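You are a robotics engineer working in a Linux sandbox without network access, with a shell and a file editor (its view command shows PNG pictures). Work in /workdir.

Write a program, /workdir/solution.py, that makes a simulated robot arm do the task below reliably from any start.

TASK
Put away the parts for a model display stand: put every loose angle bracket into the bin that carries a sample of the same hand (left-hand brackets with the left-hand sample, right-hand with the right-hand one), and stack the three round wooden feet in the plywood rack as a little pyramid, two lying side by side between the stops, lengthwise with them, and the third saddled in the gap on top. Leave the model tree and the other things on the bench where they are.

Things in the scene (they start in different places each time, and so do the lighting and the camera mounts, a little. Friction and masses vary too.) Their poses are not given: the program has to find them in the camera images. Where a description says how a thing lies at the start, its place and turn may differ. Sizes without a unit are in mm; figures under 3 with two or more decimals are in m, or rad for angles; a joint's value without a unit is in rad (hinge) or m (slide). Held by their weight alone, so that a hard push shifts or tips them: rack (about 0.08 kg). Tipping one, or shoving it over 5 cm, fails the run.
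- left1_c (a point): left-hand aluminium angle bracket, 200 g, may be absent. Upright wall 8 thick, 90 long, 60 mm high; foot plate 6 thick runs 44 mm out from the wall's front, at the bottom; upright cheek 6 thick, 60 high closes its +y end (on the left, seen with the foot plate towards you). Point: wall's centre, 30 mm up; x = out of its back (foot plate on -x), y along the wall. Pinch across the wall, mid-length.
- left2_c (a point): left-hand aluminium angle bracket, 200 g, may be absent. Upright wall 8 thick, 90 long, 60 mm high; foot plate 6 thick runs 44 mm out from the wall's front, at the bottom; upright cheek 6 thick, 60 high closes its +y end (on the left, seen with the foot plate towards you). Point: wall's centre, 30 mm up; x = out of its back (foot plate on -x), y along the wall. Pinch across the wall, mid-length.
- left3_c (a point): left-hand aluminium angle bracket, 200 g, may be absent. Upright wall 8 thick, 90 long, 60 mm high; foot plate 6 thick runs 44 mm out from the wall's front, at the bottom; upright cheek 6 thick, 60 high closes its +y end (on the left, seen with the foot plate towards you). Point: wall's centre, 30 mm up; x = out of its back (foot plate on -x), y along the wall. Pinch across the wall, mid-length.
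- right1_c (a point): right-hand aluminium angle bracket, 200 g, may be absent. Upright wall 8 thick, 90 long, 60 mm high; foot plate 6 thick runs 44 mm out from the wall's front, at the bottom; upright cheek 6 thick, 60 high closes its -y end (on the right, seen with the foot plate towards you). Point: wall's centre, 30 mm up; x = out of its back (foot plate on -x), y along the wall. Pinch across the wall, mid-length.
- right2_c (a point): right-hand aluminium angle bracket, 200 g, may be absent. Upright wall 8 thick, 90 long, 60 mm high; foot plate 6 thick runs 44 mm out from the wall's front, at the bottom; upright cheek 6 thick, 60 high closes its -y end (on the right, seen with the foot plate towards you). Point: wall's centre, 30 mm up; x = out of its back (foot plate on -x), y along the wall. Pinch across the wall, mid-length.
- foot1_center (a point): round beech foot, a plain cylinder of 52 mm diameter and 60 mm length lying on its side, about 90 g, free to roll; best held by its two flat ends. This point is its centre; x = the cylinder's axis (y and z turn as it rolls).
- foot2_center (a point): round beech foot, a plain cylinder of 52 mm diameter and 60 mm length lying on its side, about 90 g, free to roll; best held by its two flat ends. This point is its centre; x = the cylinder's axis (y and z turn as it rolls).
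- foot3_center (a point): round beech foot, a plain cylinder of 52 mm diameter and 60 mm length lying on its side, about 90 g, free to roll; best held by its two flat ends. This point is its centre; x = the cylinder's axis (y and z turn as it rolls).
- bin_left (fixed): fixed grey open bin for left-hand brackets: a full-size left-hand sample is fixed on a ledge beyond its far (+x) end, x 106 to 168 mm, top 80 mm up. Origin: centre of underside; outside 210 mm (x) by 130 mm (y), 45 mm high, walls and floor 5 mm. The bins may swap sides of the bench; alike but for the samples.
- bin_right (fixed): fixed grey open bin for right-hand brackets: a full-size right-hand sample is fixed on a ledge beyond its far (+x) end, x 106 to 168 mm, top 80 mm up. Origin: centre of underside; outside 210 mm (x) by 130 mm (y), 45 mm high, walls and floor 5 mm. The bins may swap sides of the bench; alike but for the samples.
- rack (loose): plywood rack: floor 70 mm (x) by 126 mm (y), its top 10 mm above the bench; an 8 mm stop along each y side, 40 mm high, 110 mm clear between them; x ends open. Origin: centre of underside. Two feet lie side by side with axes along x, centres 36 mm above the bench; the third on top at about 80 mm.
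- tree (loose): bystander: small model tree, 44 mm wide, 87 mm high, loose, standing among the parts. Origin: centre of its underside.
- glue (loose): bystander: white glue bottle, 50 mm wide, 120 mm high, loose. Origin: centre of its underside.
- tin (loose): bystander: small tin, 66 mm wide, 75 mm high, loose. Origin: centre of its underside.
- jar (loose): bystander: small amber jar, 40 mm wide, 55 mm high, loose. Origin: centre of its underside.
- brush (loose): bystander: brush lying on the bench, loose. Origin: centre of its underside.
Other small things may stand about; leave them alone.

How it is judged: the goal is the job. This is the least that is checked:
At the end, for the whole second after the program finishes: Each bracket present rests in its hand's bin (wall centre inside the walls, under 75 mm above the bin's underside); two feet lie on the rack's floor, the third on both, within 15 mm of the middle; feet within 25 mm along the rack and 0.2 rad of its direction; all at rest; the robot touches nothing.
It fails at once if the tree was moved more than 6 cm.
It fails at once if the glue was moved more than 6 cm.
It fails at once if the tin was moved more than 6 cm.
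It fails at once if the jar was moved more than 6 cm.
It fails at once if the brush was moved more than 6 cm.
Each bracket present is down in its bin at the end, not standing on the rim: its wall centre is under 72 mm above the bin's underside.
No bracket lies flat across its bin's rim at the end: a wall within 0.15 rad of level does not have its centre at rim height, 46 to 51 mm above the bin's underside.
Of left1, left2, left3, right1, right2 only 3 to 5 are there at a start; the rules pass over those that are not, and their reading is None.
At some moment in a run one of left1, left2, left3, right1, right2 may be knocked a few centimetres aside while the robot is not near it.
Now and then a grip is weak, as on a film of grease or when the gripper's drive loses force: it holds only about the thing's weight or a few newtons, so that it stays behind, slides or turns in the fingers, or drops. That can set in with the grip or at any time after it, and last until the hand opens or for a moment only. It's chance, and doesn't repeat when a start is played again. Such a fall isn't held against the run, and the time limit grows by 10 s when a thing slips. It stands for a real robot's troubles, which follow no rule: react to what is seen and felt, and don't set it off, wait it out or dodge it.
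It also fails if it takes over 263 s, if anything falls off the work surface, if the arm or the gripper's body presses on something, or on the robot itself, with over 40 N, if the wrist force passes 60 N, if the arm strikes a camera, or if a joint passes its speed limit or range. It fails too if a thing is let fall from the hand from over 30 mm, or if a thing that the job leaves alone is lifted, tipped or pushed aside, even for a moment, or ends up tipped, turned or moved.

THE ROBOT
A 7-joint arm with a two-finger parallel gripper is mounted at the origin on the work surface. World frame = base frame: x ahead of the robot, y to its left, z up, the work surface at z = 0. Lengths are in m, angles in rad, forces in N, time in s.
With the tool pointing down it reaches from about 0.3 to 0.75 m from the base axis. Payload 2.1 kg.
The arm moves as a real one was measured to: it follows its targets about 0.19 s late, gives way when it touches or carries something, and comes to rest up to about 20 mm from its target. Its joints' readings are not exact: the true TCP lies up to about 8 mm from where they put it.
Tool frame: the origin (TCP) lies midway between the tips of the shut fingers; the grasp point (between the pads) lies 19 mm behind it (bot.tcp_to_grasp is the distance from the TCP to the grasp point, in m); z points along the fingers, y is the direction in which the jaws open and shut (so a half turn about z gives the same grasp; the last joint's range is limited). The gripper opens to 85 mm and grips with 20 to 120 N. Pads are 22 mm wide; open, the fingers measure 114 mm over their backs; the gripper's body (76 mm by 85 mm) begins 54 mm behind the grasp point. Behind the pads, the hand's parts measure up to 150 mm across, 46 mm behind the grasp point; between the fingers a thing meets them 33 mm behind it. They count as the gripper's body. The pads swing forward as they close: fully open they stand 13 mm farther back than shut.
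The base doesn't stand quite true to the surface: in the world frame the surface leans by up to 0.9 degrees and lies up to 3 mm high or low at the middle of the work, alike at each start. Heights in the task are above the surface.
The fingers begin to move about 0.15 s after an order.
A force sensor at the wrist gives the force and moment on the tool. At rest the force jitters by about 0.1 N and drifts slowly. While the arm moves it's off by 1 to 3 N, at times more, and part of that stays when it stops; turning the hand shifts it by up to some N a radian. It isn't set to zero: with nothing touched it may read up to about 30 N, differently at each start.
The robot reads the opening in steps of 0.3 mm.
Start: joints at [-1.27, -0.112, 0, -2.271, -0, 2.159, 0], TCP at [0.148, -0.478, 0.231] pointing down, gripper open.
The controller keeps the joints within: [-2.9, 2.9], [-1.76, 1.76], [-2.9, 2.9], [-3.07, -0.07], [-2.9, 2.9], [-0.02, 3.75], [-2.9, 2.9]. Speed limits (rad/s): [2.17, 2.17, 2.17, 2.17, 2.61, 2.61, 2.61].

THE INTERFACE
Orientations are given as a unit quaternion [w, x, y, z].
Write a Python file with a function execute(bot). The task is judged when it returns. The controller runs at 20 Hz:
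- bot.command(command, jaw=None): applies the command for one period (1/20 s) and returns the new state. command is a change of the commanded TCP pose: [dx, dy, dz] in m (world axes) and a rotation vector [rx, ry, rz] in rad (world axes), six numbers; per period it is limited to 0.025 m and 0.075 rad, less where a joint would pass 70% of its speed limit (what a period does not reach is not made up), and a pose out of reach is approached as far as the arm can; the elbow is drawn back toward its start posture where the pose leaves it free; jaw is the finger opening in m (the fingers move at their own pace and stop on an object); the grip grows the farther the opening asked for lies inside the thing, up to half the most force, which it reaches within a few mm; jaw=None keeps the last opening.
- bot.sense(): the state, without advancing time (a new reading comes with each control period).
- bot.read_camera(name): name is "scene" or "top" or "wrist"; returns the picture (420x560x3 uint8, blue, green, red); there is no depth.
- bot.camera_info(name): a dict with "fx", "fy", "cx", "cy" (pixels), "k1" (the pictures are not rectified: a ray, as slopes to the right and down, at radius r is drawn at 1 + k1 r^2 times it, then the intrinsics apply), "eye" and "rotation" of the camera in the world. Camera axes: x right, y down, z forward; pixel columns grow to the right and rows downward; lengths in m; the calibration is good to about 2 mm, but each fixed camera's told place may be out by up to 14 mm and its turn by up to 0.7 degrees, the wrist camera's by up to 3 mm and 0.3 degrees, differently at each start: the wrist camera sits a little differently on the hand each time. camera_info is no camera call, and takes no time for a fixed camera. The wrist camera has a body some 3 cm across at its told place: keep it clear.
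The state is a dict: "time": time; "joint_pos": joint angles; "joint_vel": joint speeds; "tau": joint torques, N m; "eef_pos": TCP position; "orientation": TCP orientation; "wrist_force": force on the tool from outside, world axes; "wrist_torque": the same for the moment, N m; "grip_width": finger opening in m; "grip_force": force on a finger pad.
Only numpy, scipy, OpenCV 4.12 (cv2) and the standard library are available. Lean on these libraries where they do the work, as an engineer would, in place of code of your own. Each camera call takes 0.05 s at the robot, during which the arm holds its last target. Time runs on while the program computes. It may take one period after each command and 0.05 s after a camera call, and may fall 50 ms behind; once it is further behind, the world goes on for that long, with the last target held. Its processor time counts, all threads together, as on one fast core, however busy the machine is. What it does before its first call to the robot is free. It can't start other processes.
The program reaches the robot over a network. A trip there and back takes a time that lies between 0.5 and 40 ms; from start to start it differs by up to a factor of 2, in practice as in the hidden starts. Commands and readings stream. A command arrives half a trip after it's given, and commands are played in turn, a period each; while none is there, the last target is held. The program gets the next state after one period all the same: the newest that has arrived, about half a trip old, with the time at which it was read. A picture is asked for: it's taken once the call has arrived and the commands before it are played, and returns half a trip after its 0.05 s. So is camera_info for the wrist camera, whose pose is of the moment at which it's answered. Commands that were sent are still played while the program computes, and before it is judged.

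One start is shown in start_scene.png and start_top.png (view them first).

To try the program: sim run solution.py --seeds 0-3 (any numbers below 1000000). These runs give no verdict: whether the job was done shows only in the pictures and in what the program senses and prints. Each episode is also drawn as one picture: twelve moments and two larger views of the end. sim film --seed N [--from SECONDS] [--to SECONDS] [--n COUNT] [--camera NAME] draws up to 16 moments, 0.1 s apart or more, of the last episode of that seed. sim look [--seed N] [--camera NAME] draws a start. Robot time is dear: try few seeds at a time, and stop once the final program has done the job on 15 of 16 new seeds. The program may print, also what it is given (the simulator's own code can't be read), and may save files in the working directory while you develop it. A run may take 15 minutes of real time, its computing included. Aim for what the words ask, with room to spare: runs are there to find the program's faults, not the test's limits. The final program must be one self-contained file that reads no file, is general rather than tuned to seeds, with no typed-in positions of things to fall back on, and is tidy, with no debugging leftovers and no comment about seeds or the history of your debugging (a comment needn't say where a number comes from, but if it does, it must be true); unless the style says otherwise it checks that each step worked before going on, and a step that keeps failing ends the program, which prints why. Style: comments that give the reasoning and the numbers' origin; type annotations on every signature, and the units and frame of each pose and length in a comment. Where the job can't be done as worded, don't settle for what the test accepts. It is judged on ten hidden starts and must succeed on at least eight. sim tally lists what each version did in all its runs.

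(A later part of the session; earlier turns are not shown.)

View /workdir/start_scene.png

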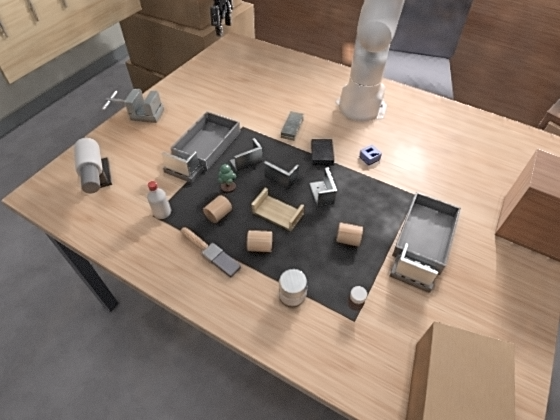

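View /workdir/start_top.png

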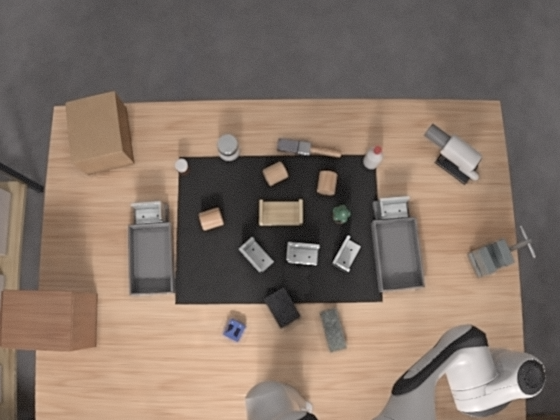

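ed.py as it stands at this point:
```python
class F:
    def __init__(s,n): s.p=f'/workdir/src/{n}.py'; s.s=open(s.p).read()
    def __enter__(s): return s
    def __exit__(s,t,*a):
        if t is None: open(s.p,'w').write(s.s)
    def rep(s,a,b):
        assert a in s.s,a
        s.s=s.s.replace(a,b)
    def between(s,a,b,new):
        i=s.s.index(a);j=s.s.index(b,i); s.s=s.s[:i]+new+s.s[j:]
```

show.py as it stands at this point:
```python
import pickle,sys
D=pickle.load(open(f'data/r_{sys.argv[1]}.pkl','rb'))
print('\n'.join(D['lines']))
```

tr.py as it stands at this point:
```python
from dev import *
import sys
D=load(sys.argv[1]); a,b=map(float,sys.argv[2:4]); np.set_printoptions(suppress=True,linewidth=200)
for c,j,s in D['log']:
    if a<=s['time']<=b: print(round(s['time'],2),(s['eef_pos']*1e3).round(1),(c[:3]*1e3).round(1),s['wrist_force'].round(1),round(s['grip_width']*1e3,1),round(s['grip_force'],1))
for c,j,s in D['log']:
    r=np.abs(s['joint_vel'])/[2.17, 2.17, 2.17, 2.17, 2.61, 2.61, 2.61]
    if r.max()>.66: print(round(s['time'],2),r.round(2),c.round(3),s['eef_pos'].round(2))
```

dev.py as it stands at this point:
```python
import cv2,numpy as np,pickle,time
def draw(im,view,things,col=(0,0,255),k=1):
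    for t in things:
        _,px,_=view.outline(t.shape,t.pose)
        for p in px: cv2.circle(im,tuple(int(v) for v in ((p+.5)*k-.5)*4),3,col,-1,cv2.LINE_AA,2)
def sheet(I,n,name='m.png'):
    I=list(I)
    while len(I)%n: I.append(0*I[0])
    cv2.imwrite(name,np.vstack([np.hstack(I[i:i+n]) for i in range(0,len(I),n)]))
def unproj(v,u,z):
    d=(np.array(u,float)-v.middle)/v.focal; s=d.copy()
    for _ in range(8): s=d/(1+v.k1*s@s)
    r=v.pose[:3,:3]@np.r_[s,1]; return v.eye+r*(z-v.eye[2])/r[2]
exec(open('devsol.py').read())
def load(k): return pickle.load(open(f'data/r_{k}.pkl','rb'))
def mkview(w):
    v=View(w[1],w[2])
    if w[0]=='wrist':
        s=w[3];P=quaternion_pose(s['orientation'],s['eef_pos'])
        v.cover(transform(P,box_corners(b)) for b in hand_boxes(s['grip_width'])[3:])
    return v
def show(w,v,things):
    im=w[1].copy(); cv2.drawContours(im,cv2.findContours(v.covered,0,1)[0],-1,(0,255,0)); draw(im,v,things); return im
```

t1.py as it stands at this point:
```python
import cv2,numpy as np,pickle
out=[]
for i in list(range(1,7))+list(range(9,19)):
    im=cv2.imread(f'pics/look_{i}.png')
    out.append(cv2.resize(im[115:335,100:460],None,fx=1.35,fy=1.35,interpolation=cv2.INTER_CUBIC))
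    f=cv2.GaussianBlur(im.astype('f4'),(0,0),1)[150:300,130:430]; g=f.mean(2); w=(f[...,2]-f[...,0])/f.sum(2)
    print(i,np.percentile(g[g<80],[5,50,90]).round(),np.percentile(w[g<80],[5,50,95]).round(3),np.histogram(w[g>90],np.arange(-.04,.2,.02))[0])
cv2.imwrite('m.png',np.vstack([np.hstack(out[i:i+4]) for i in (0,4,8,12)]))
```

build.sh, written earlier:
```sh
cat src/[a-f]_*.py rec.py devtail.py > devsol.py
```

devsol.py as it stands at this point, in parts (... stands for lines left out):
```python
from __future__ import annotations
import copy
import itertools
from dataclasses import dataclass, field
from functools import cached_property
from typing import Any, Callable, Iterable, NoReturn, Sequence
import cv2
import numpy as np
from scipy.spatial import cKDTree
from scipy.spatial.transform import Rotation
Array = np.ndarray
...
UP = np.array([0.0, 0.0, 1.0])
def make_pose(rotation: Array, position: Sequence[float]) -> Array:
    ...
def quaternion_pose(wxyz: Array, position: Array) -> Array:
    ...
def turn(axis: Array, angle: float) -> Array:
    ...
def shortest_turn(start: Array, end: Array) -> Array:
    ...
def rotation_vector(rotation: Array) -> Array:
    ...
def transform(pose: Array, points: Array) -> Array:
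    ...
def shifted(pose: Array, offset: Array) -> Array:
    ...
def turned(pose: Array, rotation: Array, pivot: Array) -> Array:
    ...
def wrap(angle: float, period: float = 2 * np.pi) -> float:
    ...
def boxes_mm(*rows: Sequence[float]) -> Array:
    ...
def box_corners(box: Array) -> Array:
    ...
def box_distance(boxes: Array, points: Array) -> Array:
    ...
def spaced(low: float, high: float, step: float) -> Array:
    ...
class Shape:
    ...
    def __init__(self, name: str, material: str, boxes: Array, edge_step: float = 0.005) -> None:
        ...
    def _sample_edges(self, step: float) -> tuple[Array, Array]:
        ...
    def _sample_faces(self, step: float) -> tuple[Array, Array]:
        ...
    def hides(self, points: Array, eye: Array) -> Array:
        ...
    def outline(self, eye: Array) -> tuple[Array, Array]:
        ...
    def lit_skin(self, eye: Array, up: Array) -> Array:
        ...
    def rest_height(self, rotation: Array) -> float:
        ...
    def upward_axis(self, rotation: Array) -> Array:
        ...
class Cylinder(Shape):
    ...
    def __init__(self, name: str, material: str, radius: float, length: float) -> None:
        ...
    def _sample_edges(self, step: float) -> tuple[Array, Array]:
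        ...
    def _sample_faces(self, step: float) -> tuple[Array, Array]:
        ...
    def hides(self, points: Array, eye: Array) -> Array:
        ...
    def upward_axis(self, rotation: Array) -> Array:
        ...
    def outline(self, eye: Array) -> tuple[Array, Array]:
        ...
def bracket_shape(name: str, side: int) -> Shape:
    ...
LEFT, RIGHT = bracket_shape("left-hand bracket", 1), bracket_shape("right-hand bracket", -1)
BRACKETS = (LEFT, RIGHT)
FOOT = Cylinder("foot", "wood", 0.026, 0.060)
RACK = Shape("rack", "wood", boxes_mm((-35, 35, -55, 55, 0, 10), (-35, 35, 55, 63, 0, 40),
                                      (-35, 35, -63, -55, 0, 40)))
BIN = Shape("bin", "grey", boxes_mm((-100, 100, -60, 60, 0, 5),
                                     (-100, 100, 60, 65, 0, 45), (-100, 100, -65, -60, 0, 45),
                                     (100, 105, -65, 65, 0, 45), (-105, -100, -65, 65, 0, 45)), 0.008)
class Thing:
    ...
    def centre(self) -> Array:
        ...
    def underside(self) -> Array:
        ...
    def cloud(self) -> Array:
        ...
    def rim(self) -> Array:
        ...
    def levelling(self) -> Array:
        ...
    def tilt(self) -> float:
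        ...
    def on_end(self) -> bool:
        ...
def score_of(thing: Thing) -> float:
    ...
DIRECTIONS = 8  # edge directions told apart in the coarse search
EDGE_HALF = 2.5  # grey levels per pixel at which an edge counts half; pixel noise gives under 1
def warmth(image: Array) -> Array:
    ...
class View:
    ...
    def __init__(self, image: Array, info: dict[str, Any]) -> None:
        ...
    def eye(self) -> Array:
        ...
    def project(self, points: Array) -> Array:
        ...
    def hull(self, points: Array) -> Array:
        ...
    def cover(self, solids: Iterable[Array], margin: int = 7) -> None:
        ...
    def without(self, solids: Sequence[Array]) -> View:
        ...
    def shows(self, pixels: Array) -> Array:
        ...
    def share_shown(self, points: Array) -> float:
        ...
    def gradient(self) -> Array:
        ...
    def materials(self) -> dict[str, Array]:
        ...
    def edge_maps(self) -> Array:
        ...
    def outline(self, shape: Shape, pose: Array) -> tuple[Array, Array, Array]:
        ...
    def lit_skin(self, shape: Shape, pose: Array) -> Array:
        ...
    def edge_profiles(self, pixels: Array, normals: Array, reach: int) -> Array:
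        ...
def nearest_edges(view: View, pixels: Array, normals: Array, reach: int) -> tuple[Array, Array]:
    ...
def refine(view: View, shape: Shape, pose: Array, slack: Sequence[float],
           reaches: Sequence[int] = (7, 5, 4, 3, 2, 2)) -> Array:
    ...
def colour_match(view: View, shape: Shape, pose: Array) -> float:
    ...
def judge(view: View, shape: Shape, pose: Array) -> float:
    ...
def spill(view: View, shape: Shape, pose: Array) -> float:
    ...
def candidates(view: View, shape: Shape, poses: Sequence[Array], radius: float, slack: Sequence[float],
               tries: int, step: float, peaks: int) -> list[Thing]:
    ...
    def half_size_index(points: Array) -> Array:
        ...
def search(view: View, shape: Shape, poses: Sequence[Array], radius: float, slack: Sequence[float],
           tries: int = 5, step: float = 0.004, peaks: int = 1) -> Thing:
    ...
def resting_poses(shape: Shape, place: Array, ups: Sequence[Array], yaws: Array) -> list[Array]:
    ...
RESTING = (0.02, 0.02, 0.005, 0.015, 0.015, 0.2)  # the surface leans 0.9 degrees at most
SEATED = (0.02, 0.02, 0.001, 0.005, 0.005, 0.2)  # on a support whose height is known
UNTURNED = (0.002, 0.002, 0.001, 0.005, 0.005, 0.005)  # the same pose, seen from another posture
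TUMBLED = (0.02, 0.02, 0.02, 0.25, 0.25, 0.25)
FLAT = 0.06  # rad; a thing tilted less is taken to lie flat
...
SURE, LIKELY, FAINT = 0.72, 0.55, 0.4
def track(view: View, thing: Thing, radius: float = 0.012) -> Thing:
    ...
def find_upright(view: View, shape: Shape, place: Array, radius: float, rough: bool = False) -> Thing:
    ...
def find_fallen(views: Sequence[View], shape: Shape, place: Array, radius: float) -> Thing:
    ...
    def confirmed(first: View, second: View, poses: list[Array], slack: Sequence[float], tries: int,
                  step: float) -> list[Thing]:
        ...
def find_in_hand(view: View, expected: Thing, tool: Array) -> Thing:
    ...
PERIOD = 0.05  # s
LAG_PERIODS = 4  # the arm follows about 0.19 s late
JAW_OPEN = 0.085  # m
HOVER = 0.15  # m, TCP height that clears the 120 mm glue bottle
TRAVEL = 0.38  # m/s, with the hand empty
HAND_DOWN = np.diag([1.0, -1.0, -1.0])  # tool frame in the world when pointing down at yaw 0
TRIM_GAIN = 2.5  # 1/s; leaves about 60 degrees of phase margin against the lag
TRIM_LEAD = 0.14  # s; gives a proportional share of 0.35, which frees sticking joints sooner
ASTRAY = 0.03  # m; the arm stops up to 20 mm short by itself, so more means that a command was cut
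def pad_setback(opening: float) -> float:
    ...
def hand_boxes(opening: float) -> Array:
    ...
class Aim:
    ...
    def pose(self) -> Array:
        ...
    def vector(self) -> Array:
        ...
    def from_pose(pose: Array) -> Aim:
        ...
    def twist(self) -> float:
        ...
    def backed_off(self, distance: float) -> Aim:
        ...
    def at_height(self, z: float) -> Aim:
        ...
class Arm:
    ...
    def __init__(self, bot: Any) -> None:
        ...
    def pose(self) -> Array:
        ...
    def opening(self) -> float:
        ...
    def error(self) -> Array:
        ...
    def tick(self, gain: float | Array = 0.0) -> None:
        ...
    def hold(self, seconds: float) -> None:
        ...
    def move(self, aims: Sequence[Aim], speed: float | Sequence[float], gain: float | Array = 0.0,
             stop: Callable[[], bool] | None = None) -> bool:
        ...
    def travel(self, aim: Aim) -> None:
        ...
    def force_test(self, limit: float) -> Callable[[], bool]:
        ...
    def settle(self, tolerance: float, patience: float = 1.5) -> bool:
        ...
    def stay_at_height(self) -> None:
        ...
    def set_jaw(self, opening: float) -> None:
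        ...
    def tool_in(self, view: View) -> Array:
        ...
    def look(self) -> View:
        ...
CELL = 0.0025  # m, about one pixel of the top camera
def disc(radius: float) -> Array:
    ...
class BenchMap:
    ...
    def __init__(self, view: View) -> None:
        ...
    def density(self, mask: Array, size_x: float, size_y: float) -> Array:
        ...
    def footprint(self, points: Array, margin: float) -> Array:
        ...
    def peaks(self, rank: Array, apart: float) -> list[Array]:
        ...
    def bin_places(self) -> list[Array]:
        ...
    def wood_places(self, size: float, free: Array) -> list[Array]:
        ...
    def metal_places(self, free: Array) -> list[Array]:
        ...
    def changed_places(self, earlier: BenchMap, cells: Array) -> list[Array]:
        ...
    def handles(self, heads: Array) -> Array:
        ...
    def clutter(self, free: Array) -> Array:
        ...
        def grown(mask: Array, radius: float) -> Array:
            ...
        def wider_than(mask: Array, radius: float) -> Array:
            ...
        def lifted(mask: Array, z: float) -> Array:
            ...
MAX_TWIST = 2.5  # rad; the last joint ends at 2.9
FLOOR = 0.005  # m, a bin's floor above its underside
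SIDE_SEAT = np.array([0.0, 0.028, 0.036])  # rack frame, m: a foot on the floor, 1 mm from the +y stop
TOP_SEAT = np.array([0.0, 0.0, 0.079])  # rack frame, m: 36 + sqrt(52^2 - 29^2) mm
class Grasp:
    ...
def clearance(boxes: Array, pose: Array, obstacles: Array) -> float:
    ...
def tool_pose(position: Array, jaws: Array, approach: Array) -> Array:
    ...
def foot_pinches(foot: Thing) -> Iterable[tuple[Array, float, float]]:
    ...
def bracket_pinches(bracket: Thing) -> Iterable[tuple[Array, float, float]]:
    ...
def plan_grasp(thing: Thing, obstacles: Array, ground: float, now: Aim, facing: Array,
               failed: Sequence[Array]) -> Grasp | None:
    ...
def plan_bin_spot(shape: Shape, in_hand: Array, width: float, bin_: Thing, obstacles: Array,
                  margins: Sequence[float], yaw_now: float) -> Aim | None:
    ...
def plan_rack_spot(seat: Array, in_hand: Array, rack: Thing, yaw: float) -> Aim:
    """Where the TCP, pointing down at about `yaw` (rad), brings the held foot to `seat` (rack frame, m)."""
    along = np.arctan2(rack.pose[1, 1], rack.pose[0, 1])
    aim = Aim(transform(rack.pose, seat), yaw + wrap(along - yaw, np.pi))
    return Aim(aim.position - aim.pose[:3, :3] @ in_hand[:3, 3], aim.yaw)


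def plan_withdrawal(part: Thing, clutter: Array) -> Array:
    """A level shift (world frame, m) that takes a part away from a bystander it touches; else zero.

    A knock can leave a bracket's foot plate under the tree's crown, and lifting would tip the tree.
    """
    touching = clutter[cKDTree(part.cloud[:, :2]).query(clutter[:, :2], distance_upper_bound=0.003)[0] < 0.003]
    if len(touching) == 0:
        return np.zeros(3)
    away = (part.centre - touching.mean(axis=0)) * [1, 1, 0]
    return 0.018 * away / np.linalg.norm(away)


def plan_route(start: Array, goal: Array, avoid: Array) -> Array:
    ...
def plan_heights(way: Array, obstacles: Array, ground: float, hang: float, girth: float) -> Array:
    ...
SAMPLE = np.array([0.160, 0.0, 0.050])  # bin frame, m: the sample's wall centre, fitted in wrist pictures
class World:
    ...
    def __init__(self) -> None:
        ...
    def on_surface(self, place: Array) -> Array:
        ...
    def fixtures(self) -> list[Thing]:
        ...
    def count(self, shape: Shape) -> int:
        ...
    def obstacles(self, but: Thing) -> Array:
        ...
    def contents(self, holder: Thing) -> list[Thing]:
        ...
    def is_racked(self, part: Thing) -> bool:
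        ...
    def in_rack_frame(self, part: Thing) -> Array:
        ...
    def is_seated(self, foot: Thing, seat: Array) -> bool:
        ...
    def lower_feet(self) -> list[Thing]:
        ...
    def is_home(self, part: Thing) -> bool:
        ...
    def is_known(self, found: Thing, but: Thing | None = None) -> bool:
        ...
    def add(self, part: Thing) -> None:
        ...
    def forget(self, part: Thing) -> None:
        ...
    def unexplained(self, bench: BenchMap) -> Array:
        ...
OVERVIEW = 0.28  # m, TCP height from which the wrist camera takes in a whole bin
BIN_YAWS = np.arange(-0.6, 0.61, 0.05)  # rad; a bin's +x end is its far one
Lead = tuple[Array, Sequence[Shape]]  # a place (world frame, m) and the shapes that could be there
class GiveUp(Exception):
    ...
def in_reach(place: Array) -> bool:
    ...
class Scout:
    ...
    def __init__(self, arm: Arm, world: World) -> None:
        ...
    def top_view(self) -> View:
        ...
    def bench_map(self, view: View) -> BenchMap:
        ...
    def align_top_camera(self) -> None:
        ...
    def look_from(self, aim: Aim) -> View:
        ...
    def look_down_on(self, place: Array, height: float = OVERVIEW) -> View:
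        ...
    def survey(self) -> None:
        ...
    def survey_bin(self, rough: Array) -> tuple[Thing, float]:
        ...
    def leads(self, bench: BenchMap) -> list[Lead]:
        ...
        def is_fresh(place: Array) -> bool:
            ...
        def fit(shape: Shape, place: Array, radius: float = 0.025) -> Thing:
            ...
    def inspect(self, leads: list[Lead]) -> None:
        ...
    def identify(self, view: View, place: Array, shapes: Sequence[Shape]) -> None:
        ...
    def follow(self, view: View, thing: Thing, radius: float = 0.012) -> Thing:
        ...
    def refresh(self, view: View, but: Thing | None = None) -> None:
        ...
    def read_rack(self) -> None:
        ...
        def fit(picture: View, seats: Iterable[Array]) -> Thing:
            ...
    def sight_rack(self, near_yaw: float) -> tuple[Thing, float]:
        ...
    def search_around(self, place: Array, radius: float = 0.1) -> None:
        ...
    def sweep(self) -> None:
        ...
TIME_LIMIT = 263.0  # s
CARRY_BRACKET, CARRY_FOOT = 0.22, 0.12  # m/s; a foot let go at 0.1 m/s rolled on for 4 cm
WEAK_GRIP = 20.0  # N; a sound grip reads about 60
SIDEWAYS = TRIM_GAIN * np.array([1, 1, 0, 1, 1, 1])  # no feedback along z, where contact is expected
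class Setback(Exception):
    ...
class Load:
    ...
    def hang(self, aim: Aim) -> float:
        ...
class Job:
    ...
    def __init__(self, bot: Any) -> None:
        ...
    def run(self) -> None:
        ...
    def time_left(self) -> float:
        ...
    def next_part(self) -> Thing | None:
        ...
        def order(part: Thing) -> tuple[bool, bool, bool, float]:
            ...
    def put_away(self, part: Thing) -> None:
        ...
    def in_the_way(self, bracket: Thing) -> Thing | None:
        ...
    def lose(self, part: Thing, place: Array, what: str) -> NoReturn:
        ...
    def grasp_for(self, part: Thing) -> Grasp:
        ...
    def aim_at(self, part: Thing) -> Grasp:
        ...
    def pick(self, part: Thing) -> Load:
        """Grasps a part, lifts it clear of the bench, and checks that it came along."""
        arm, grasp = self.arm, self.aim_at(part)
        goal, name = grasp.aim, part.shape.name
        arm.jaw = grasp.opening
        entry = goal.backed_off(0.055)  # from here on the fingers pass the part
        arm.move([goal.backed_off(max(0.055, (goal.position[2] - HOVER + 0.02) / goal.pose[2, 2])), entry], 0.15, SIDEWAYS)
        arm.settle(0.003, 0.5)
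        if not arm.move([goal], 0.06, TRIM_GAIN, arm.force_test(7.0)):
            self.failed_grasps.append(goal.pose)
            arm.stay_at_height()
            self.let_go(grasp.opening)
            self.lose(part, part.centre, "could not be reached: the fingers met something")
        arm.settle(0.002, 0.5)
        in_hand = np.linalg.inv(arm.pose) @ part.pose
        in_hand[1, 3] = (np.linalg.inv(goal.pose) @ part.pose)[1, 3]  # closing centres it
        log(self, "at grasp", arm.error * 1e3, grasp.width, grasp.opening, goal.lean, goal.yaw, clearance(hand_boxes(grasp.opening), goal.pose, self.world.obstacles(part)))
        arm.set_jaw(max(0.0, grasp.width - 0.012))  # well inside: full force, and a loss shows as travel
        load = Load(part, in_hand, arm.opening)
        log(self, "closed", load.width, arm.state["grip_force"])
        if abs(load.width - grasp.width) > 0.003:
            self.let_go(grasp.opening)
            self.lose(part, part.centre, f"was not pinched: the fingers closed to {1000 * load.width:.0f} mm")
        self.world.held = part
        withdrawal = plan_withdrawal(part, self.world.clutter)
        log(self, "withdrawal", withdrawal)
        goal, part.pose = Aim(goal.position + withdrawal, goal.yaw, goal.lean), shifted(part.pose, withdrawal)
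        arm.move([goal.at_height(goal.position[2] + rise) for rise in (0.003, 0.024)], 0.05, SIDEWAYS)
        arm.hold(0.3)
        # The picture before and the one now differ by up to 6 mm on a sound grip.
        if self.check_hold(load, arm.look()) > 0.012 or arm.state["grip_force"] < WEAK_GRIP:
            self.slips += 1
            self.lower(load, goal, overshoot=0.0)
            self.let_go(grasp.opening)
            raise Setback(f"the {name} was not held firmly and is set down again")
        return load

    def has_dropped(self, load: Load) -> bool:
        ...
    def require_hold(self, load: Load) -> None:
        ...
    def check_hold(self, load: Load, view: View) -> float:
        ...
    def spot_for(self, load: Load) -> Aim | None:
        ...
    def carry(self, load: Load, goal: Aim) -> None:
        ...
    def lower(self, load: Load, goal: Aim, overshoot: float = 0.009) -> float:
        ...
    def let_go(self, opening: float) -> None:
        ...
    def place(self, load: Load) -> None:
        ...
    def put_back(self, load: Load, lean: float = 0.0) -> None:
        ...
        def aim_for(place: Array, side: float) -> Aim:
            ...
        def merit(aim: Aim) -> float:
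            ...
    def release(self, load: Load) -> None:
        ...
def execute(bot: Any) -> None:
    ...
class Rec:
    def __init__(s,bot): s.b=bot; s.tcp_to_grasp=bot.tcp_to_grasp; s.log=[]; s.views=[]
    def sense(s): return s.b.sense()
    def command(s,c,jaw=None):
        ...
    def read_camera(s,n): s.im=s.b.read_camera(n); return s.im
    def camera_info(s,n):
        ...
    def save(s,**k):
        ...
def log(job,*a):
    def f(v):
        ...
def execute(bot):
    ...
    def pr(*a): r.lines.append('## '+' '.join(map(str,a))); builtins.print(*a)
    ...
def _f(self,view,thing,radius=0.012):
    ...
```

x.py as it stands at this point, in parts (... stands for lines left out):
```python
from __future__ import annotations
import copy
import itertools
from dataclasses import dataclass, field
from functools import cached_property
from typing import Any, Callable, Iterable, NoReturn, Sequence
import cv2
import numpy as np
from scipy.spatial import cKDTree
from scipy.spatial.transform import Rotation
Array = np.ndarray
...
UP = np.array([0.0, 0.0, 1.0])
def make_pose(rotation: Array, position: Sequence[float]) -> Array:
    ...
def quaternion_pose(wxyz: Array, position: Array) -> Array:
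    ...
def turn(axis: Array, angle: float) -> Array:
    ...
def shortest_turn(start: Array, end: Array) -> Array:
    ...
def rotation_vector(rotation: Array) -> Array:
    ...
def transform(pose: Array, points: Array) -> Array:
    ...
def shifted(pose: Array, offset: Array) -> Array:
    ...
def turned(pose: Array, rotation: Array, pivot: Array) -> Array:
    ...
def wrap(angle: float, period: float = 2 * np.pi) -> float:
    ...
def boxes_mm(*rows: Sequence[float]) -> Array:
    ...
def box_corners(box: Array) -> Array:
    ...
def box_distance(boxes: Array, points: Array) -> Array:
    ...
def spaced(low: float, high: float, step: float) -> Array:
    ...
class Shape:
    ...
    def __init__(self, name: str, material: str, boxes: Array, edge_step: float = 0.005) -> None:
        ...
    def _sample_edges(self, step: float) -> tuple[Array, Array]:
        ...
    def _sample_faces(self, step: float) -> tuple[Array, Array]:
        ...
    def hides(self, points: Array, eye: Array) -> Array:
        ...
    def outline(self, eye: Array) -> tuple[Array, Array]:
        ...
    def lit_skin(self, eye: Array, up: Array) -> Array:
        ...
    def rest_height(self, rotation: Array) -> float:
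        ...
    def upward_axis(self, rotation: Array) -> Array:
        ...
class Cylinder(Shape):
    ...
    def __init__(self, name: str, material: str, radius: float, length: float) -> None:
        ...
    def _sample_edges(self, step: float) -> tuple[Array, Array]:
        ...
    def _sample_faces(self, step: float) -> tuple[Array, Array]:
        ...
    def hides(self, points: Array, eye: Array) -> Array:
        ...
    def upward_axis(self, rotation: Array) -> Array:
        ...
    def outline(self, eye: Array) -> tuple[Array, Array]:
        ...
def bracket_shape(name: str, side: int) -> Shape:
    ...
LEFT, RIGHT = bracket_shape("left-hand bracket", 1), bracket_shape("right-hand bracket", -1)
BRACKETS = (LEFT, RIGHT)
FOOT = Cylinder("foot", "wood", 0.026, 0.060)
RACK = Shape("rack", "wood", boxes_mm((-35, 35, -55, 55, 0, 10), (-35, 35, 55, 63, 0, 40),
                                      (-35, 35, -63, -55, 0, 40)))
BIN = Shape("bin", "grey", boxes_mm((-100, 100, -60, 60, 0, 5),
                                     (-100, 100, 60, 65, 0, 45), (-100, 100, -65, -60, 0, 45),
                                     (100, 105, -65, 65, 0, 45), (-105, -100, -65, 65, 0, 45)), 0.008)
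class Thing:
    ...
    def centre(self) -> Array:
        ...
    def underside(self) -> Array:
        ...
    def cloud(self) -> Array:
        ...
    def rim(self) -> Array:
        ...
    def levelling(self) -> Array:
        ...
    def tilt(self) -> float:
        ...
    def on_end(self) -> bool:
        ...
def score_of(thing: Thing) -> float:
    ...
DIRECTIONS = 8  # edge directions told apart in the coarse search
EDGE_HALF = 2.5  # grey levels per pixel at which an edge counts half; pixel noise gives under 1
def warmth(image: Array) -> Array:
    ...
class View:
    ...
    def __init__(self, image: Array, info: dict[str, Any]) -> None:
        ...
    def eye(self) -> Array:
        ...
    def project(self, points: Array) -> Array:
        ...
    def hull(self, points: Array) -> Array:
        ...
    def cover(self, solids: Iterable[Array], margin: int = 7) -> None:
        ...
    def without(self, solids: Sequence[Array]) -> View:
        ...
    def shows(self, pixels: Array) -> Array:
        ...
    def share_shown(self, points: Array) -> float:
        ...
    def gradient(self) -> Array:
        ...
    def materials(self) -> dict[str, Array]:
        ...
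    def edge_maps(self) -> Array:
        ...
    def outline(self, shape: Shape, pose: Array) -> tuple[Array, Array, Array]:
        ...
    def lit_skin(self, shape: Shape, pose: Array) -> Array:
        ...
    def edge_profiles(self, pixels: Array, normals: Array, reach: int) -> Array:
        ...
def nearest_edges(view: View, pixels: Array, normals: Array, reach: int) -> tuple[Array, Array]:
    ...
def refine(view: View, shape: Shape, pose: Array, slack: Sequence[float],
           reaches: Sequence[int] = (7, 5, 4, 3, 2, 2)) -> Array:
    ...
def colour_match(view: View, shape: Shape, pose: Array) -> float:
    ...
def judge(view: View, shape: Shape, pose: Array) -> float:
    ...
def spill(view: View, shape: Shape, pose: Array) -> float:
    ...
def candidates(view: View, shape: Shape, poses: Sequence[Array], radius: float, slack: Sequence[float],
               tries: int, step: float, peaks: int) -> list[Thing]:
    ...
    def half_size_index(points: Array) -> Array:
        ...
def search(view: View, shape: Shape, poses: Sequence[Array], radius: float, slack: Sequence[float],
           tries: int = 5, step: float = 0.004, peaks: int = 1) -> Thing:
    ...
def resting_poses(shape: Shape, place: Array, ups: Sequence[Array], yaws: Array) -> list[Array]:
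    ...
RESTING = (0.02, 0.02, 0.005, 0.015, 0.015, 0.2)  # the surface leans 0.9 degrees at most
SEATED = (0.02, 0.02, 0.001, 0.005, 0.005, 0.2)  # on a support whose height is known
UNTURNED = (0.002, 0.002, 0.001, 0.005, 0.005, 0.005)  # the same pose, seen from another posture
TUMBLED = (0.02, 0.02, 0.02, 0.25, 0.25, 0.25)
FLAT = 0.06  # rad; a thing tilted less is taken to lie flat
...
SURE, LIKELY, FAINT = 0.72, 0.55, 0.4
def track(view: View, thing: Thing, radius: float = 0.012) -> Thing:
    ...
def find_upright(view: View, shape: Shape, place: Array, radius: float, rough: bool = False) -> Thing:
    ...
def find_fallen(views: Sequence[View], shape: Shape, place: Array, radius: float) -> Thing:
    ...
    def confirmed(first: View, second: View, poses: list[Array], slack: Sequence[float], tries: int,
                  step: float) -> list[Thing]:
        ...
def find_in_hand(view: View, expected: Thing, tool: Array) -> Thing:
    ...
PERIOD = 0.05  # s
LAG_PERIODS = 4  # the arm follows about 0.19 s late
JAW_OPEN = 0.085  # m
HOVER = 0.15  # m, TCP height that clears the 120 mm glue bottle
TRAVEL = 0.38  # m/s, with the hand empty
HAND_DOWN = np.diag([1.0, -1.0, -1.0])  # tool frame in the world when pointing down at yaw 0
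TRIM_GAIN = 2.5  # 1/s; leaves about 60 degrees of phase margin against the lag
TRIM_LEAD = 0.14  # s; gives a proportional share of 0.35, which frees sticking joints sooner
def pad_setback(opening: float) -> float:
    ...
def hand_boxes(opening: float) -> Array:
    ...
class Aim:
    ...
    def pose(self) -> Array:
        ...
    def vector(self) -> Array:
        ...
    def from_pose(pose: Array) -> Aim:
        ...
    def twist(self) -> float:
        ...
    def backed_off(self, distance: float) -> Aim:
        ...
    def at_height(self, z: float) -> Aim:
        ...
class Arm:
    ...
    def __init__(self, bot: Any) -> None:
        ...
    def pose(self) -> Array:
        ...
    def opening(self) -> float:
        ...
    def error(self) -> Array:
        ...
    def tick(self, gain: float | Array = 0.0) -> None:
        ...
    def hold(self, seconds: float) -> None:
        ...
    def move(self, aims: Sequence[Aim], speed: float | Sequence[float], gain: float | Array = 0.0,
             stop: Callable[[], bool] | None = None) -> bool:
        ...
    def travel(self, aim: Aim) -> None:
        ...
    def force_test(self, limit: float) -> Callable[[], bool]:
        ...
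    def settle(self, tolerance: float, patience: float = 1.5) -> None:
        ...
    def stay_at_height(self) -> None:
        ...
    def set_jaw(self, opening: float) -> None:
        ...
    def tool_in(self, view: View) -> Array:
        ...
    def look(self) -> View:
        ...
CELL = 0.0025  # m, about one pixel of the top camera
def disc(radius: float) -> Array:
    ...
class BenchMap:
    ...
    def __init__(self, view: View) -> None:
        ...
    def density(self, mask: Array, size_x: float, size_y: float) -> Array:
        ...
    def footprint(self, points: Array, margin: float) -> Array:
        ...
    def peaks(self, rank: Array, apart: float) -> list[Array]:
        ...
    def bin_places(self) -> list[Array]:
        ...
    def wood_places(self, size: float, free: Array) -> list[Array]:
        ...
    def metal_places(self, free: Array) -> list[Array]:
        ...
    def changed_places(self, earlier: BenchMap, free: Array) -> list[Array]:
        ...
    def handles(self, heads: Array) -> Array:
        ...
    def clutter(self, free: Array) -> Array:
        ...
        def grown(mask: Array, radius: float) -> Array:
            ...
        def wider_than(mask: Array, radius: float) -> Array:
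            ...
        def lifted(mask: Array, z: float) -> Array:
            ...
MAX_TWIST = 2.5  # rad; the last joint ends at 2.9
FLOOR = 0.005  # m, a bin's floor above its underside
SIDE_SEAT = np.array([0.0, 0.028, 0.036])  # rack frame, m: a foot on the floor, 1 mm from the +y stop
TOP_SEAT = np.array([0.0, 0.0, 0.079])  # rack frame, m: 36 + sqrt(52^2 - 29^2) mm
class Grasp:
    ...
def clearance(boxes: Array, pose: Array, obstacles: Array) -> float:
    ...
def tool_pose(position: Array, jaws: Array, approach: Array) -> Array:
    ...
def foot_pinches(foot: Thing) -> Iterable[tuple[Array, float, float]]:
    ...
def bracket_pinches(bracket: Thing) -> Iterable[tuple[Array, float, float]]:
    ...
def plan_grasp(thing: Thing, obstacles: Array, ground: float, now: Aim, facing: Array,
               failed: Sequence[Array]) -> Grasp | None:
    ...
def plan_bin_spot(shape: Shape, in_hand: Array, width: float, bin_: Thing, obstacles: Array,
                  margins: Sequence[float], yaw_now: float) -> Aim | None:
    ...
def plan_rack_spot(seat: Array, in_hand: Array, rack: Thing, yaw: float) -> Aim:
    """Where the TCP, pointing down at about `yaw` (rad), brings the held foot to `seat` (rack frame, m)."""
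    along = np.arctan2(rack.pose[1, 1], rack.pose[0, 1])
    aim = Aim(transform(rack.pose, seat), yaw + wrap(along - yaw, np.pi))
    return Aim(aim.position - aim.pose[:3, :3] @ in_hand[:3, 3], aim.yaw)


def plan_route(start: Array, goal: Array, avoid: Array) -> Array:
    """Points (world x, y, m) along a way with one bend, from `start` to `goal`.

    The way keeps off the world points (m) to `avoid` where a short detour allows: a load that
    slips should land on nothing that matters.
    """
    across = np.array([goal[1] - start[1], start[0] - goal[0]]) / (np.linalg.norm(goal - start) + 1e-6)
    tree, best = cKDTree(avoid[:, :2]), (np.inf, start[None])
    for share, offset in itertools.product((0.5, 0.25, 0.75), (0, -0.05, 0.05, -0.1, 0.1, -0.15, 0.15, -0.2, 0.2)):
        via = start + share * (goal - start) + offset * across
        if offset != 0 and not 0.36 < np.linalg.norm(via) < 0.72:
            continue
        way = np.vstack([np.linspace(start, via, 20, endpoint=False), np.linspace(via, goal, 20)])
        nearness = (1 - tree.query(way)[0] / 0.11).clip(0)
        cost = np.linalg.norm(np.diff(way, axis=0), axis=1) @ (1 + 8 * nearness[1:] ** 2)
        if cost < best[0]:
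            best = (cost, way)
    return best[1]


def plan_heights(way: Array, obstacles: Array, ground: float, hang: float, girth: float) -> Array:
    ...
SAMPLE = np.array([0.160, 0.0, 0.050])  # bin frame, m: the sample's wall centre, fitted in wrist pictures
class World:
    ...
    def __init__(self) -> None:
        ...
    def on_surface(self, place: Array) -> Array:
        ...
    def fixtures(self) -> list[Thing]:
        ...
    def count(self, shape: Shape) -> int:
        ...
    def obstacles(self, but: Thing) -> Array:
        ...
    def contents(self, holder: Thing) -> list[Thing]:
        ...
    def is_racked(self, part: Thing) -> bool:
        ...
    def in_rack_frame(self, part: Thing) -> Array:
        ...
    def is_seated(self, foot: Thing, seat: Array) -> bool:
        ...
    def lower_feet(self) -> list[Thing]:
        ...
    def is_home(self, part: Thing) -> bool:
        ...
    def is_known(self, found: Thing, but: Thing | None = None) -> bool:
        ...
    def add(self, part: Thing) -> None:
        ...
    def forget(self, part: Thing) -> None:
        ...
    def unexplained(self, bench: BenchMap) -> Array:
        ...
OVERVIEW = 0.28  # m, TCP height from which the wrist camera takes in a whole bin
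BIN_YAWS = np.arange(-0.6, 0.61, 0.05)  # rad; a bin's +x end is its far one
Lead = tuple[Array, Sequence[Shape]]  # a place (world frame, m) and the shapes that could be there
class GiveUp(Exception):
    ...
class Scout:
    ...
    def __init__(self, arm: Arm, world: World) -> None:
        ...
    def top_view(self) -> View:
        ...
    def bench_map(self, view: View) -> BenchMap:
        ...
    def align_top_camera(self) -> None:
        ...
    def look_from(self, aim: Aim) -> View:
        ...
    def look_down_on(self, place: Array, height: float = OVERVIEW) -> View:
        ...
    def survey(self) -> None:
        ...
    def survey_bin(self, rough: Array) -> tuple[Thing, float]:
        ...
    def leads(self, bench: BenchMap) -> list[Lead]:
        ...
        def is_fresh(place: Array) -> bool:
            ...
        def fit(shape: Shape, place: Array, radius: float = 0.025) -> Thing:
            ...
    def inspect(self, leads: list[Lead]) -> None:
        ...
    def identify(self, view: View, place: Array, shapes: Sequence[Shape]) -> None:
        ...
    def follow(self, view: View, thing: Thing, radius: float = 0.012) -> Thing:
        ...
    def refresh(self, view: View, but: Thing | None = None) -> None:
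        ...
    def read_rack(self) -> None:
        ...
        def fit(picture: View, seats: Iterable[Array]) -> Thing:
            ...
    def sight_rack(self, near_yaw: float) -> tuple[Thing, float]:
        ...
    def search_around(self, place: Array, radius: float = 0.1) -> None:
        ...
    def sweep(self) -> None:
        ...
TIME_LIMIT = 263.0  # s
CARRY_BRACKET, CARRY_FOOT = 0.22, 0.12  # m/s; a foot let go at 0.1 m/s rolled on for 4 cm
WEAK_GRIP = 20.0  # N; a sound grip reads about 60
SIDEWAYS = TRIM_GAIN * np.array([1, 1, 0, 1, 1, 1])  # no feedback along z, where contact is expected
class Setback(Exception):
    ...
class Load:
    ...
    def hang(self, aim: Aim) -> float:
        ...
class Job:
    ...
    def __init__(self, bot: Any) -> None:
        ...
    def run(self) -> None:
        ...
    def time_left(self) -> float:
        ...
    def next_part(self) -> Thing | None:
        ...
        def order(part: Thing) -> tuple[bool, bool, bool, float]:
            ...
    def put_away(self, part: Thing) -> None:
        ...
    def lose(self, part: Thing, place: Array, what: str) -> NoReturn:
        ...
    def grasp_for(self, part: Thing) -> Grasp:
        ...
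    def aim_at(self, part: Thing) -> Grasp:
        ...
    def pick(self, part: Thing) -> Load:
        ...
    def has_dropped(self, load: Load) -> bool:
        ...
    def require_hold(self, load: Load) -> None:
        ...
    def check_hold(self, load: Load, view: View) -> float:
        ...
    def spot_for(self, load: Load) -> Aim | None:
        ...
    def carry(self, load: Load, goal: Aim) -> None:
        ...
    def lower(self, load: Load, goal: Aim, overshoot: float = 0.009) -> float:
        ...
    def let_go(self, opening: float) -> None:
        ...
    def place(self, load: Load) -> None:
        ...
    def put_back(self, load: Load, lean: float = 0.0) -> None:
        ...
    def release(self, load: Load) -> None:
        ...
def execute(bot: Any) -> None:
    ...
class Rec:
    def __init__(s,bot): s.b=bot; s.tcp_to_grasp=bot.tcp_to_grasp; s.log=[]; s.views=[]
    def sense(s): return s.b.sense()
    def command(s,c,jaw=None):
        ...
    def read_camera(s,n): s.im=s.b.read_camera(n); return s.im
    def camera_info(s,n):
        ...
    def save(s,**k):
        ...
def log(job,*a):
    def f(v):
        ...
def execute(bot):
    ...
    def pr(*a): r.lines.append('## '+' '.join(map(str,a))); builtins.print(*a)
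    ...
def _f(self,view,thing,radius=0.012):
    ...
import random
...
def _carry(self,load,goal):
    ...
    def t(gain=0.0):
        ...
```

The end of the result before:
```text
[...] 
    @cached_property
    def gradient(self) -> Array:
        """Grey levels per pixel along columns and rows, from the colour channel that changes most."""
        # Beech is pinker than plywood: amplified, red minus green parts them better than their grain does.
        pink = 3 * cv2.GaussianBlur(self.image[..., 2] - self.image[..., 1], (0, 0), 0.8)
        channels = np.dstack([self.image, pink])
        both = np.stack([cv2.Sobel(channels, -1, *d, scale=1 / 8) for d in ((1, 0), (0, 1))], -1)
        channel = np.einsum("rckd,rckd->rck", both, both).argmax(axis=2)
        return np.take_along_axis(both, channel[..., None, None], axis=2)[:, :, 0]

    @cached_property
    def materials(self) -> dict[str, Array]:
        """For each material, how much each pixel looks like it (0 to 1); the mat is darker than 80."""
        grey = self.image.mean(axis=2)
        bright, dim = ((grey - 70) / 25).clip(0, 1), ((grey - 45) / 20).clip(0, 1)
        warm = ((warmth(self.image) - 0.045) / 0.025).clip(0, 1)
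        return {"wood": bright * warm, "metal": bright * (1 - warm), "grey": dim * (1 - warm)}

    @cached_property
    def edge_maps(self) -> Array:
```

```bash
cd /workdir && grep -n "^DROPS" x.py; cat > e2.py <<'EOF'
from ed import F
with F('e_plan') as f:
    f.between('def plan_withdrawal','def plan_route','''def plan_withdrawal(part: Thing, grasp: Grasp, clutter: Array, obstacles: Array) -> Array:
    """A level shift (world frame, m) away from `clutter` points that a part touches, if there is room; else zero.

    A knock can leave a bracket's foot plate under the tree's crown, and lifting would tip the tree.
    """
    touching = clutter[cKDTree(part.cloud[:, :2]).query(clutter[:, :2], distance_upper_bound=0.003)[0] < 0.003]
    if len(touching) == 0:
        return np.zeros(3)
    away = (part.centre - touching.mean(axis=0)) * [1, 1, 0]
    away *= 0.02 / np.linalg.norm(away)

    def room(shift: Array) -> float:
        return min(clearance(part.shape.boxes, shifted(part.pose, shift), obstacles),
                   clearance(hand_boxes(grasp.width), shifted(grasp.aim.pose, shift), obstacles))

    return away * (room(away) > room(np.zeros(3)) + 0.002)


''')
with F('f_task') as f:
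    f.rep("plan_withdrawal(part, self.world.clutter)","plan_withdrawal(part, grasp, self.world.clutter, self.world.obstacles(part))")
EOF
python e2.py && sh build.sh
cat > inj_top.py <<'EOF'
_pa=Job.put_away; _seen=set(); _fp=foot_pinches
def _put(self,part):
    global foot_pinches
    k=part.shape is FOOT
    if k in _seen or not k: return _pa(self,part)
    _seen.add(k)
    if k: foot_pinches=lambda f:list(_fp(f))[-1:]
    load=self.pick(part); foot_pinches=_fp
    self.put_back(load,1.05)
Job.put_away=_put
EOF
cat devsol.py inj_top.py > x.py; sim run x.py --seeds 3; python show.py c57f1 | grep -v refresh; python tr.py c57f1 0 0 | tail -5
```

```text
1892:DROPS={False:{1:.11,3:.1},True:{3:.05}}
seed 3: ran (163.35 s, 8.73 s of it while the program computed)
  peaks (forces smoothed over 0.04 s; joint_speed as a share of its limit): {'wrist_N': 8.35, 'joint_speed': 0.5}
  printed:
    103 s: the foot could not be held by its ends where it lay, and was moved
    done: 2 left-hand and 1 right-hand brackets are in their bins, and the feet are stacked
    saved c57f1
seed 3 drawn, picture: /workdir/pics/film_25_3.png
1 run
2.3 v1 bin [0.342 -0.405 0.025] 0.618 0.663 0.522
5.1 v2 identify [0.529 -0.156 0.001] foot [0.537 -0.154 0.032] [0.909]
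5.1 v2 identify [0.633 -0.116 0.006] foot [0.639 -0.115 0.035] [0.918]
5.1 v2 identify [0.549 0.037 0.008] rack [0.556 0.035 0.024] [0.898]
6.7 v3 identify [0.684 -0.014 0.008] right-hand bracket [0.693 -0.011 0.037] [0.485 0.817]
6.7 v3 identify [0.572 0.200 0.004] left-hand bracket [0.581 0.201 0.036] [0.894 0.682]
8.6 v4 identify [0.439 0.077 0.003] left-hand bracket [0.445 0.077 0.040] [0.833 0.677]
8.6 v4 identify [0.422 -0.051 0.005] foot [0.430 -0.049 0.034] [0.982]
10.8 v5 bin [0.480 0.379 0.030] 0.708 0.514 0.641
10.8 v5 align [1.0 0.0 0.0 -0.0 1.0 0.0] [5.0 -2.0 -0.0 -4.0 2.0 3.0 -1.0 -1.0 1.0 -1.0 0.0 -2.0 -1.0 2.0 1.0 2.0 -2.0 0.0]
13.0 v6 twin 0.659
13.0 v6 aim_at left-hand bracket 0.901 [0.580 0.207 0.038] [-1.7 6.2 1.6]
15.4 v6 at grasp [-0.1 0.4 -0.7 2.3 -0.5 -2.3] 0.008 0.030 [-0.001 -0.004 0.000] 0.354 0.047
15.8 v6 closed 0.007 61.390
15.8 v6 withdrawal [0.000 0.000 0.000]
16.8 v7 in hand 0.676 [-1.2 1.2 2.6] [-0.006 0.005 -0.003] 61.063
16.8 v7 carry [0.118 0.118 0.123 0.123 0.123 0.123 0.118 0.118] [0.306 -0.400 0.041] -1.550 [0.001 0.001 0.000]
21.6 v8 in hand 0.683 [0.230 0.001 0.122] [0.006 -0.004 0.004] 61.015
25.0 v8 lowered [-0.168 -0.046 0.175] True 61.801
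27.7 v9 released 0.662 [-0.9 -1.7 0.1] [-0.063 -0.002 0.035]
30.5 v10 twin 0.618
30.5 v10 aim_at left-hand bracket 0.878 [0.444 0.083 0.037] [-0.3 6.3 -2.5]
33.2 v10 at grasp [1.2 0.4 0.4 1.2 0.2 -1.1] 0.008 0.030 [-0.005 -0.004 0.000] 0.099 0.050
33.6 v10 closed 0.007 59.602
33.6 v10 withdrawal [0.000 0.000 0.000]
34.6 v11 in hand 0.683 [-2.8 0.2 0.7] [-0.008 0.003 -0.006] 59.633
34.6 v11 carry [0.115 0.115 0.115 0.115 0.115 0.132 0.134 0.134] [0.367 -0.393 0.039] -1.548 [-0.001 -0.003 0.000]
38.6 v12 in hand 0.678 [0.439 0.606 0.866] [0.006 -0.002 0.008] 59.550
42.0 v12 lowered [-0.002 -0.078 0.111] True 60.403
44.6 v13 released 0.824 [-0.6 -2.0 0.1] [0.001 -0.002 0.035]
47.4 v14 twin 0.625
47.4 v14 aim_at right-hand bracket 0.851 [0.665 0.056 0.035] [-28.0 67.1 -1.5]
49.5 v15 twin 0.626
49.5 v15 aim_at right-hand bracket 0.848 [0.665 0.058 0.037] [0.1 1.6 1.7]
52.0 v15 at grasp [0.8 -0.2 -0.7 -0.0 -1.3 3.8] 0.008 0.030 [-0.001 -0.001 0.000] -1.493 0.014
52.4 v15 closed 0.007 62.209
52.4 v15 withdrawal [-0.000 -0.000 -0.000]
53.4 v16 in hand 0.627 [-2.0 1.1 1.2] [0.001 0.013 0.002] 62.053
53.4 v16 carry [0.145 0.145 0.145 0.145 0.145 0.083 0.106 0.106] [0.439 0.389 0.044] 1.487 [-0.015 -0.010 0.000]
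57.9 v17 in hand 0.666 [-0.259 -0.494 0.021] [-0.008 -0.008 -0.001] 62.032
61.0 v17 lowered [0.2 0.2 1.5] True 62.722
63.6 v18 released 0.728 [1.5 0.6 -1.1] [-0.061 0.001 0.034]
66.1 v19 aim_at foot 0.879 [0.429 -0.046 0.031] [-1.9 -0.8 -0.7]
68.8 v19 at grasp [1.6 -0.3 0.6 -1.3 -1.1 0.7] 0.052 0.074 [0.000 -0.001 0.000] 0.239 0.050
69.2 v19 closed 0.050 62.190
69.2 v19 withdrawal [0.000 0.000 0.000]
70.2 v20 in hand 0.795 [-1.1 0.6 2.3] [-0.000 -0.005 -0.001] 62.226
70.2 v20 carry [0.057 0.057 0.057 0.057 0.057 0.057 0.057 0.057] [0.435 -0.007 0.037] -1.588 [1.0 -0.0 0.0]
76.1 v20 lowered [-0.5 0.1 -6.8] True 62.585
82.2 v22 find_again foot [0.447 -0.054 0.036] 0.918 0.001 [1.000 -0.001 -0.000] [0.435 -0.007 0.037]
86.5 v24 aim_at foot 0.846 [0.446 -0.050 0.035] [-1.3 3.8 -0.6]
89.3 v24 at grasp [1.8 -0.2 0.6 -0.2 -1.1 -0.3] 0.052 0.074 [0.000 -0.001 0.000] 1.571 0.029
89.7 v24 closed 0.051 62.280
89.7 v24 withdrawal [0.000 0.000 0.000]
90.7 v25 in hand 0.682 [3.1 0.6 4.0] [0.003 -0.007 -0.000] 62.256
90.7 v25 carry [0.063 0.063 0.063 0.063 0.063 0.063 0.063 0.063] [0.430 -0.049 0.043] -1.685 [0.894 -0.103 0.000]
96.8 v25 lowered [0.2 0.2 -4.5] True 62.694
102.7 v27 find_again foot [0.433 -0.090 0.032] 0.920 0.000 [-0.000 -0.000 1.000] [0.430 -0.049 0.043]
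## 103 s: the foot could not be held by its ends where it lay, and was moved
108.2 v29 aim_at foot 0.980 [0.433 -0.085 0.031] [0.4 5.3 -0.4]
111.1 v29 at grasp [1.6 -0.7 0.7 -0.5 -1.1 -0.0] 0.060 0.082 [-0.000 0.000 0.000] -0.109 0.050
111.5 v29 closed 0.059 64.424
111.5 v29 withdrawal [0.000 0.000 0.000]
112.5 v30 in hand 0.863 [-1.2 0.5 2.7] [0.002 0.000 -0.005] 64.442
112.5 v30 carry [0.035 0.038 0.061 0.075 0.075 0.075 0.075 0.075] [0.555 0.015 0.025] -1.599 [0.000 0.000 0.000]
115.2 v31 in hand 0.809 [0.330 0.219 0.257] [-0.002 -0.000 0.002] 64.443
117.6 v31 lowered [-0.1 0.3 -3.2] True 65.579
122.0 v32 read_rack 0.736 [0.003 -0.029 0.035]
122.0 v32 read_rack 0.329 [-0.009 0.024 0.036]
126.7 v34 aim_at foot 0.981 [0.534 -0.150 0.032] [-1.0 -0.2 -0.3]
129.3 v34 at grasp [1.5 -0.6 -0.9 -0.8 1.4 0.1] 0.060 0.082 [-0.000 0.000 0.000] -0.711 0.023
129.7 v34 closed 0.059 64.716
129.7 v34 withdrawal [0.000 0.000 0.000]
130.7 v35 in hand 0.859 [-2.6 0.6 3.3] [0.001 0.000 -0.006] 65.015
130.7 v35 carry [0.038 0.038 0.038 0.051 0.066 0.099 0.099 0.099] [0.557 0.070 0.028] -1.602 [0.000 0.000 0.000]
134.1 v36 in hand 0.749 [0.306 -0.128 -0.486] [0.015 -0.000 0.002] 64.806
137.3 v36 lowered [-0.3 -0.1 -1.6] True 65.448
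141.6 v37 read_rack 0.811 [0.001 0.026 0.035]
141.6 v37 read_rack 0.762 [0.002 -0.029 0.035]
146.2 v39 aim_at foot 0.971 [0.638 -0.110 0.032] [-1.8 -1.1 -0.3]
149.0 v39 at grasp [1.6 -0.4 -1.6 -0.0 2.4 -0.2] 0.060 0.082 [0.000 -0.000 0.000] -0.852 0.050
149.4 v39 closed 0.059 64.817
149.4 v39 withdrawal [0.000 0.000 0.000]
150.4 v40 in hand 0.859 [-2.7 0.5 2.9] [-0.001 0.000 -0.006] 65.145
150.4 v40 carry [0.040 0.062 0.084 0.098 0.099 0.099 0.099 0.099] [0.556 0.042 0.071] -1.602 [0.000 0.000 0.000]
153.0 v41 in hand 0.835 [0.341 0.128 0.239] [0.000 0.000 0.002] 64.890
155.0 v41 lowered [-1.0 0.7 -2.4] True 65.585
159.2 v42 read_rack 0.702 [0.001 -0.000 0.078]
159.2 v42 read_rack 0.691 [0.001 0.028 0.036]
159.2 v42 read_rack 0.666 [0.003 -0.029 0.036]
## done: 2 left-hand and 1 right-hand brackets are in their bins, and the feet are stacked
```

```bash
cd /workdir && sed -i 's/return min(clearance(part.shape.boxes, shifted(part.pose, shift), obstacles),/return min(clearance(part.shape.bounds, shifted(part.pose, shift), obstacles),/' src/e_plan.py && sh build.sh && cat > t1.py <<'EOF'
from dev import *
d=load('c57f1'); V=d['views']
top=View(V[0][1],V[0][2]); 
print([ (f[0],f[4][0]) for f in d['fits'] if f[0]==15])
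f=[f for f in d['fits'] if f[0]==15 and 'right' in f[4][0]][-1]
part=Thing(RIGHT,f[4][1])
b=BenchMap(top); tree=b.clutter(cv2.dilate(b.green.astype('u1'),disc(.01))>0)
tree=tree[np.linalg.norm(tree[:,:2]-part.centre[:2],axis=1)<.1]
print(tree.min(0),tree.max(0),part.rim.min(0),part.rim.max(0))
for sh in ([0,0,0],[.008,.004,0],[.008,-.004,0]):
  t=tree+sh
  g=plan_grasp(part,t,0.006,Aim(part.centre,-1.5),np.zeros(3),[])
  print(plan_withdrawal(part,g,t,t), clearance(part.shape.bounds,part.pose,t))
sheet([V[i][1] for i in (15,16)],2)
EOF
python t1.py
```

View /workdir/m.png

```text
[(15, 'rack'), (15, 'right-hand bracket')]
[0.65129667 0.07923466 0.02      ] [0.71068701 0.1435742  0.092     ] [0.63533765 0.01080168 0.0070963 ] [0.6942512  0.10462396 0.06720238]
[-0.00402668 -0.01959045 -0.        ] -0.022990247856859478
[-0.00704523 -0.01871803 -0.        ] -0.01470374337401227
[-0.00653    -0.01890394 -0.        ] -0.018011973156375566
```

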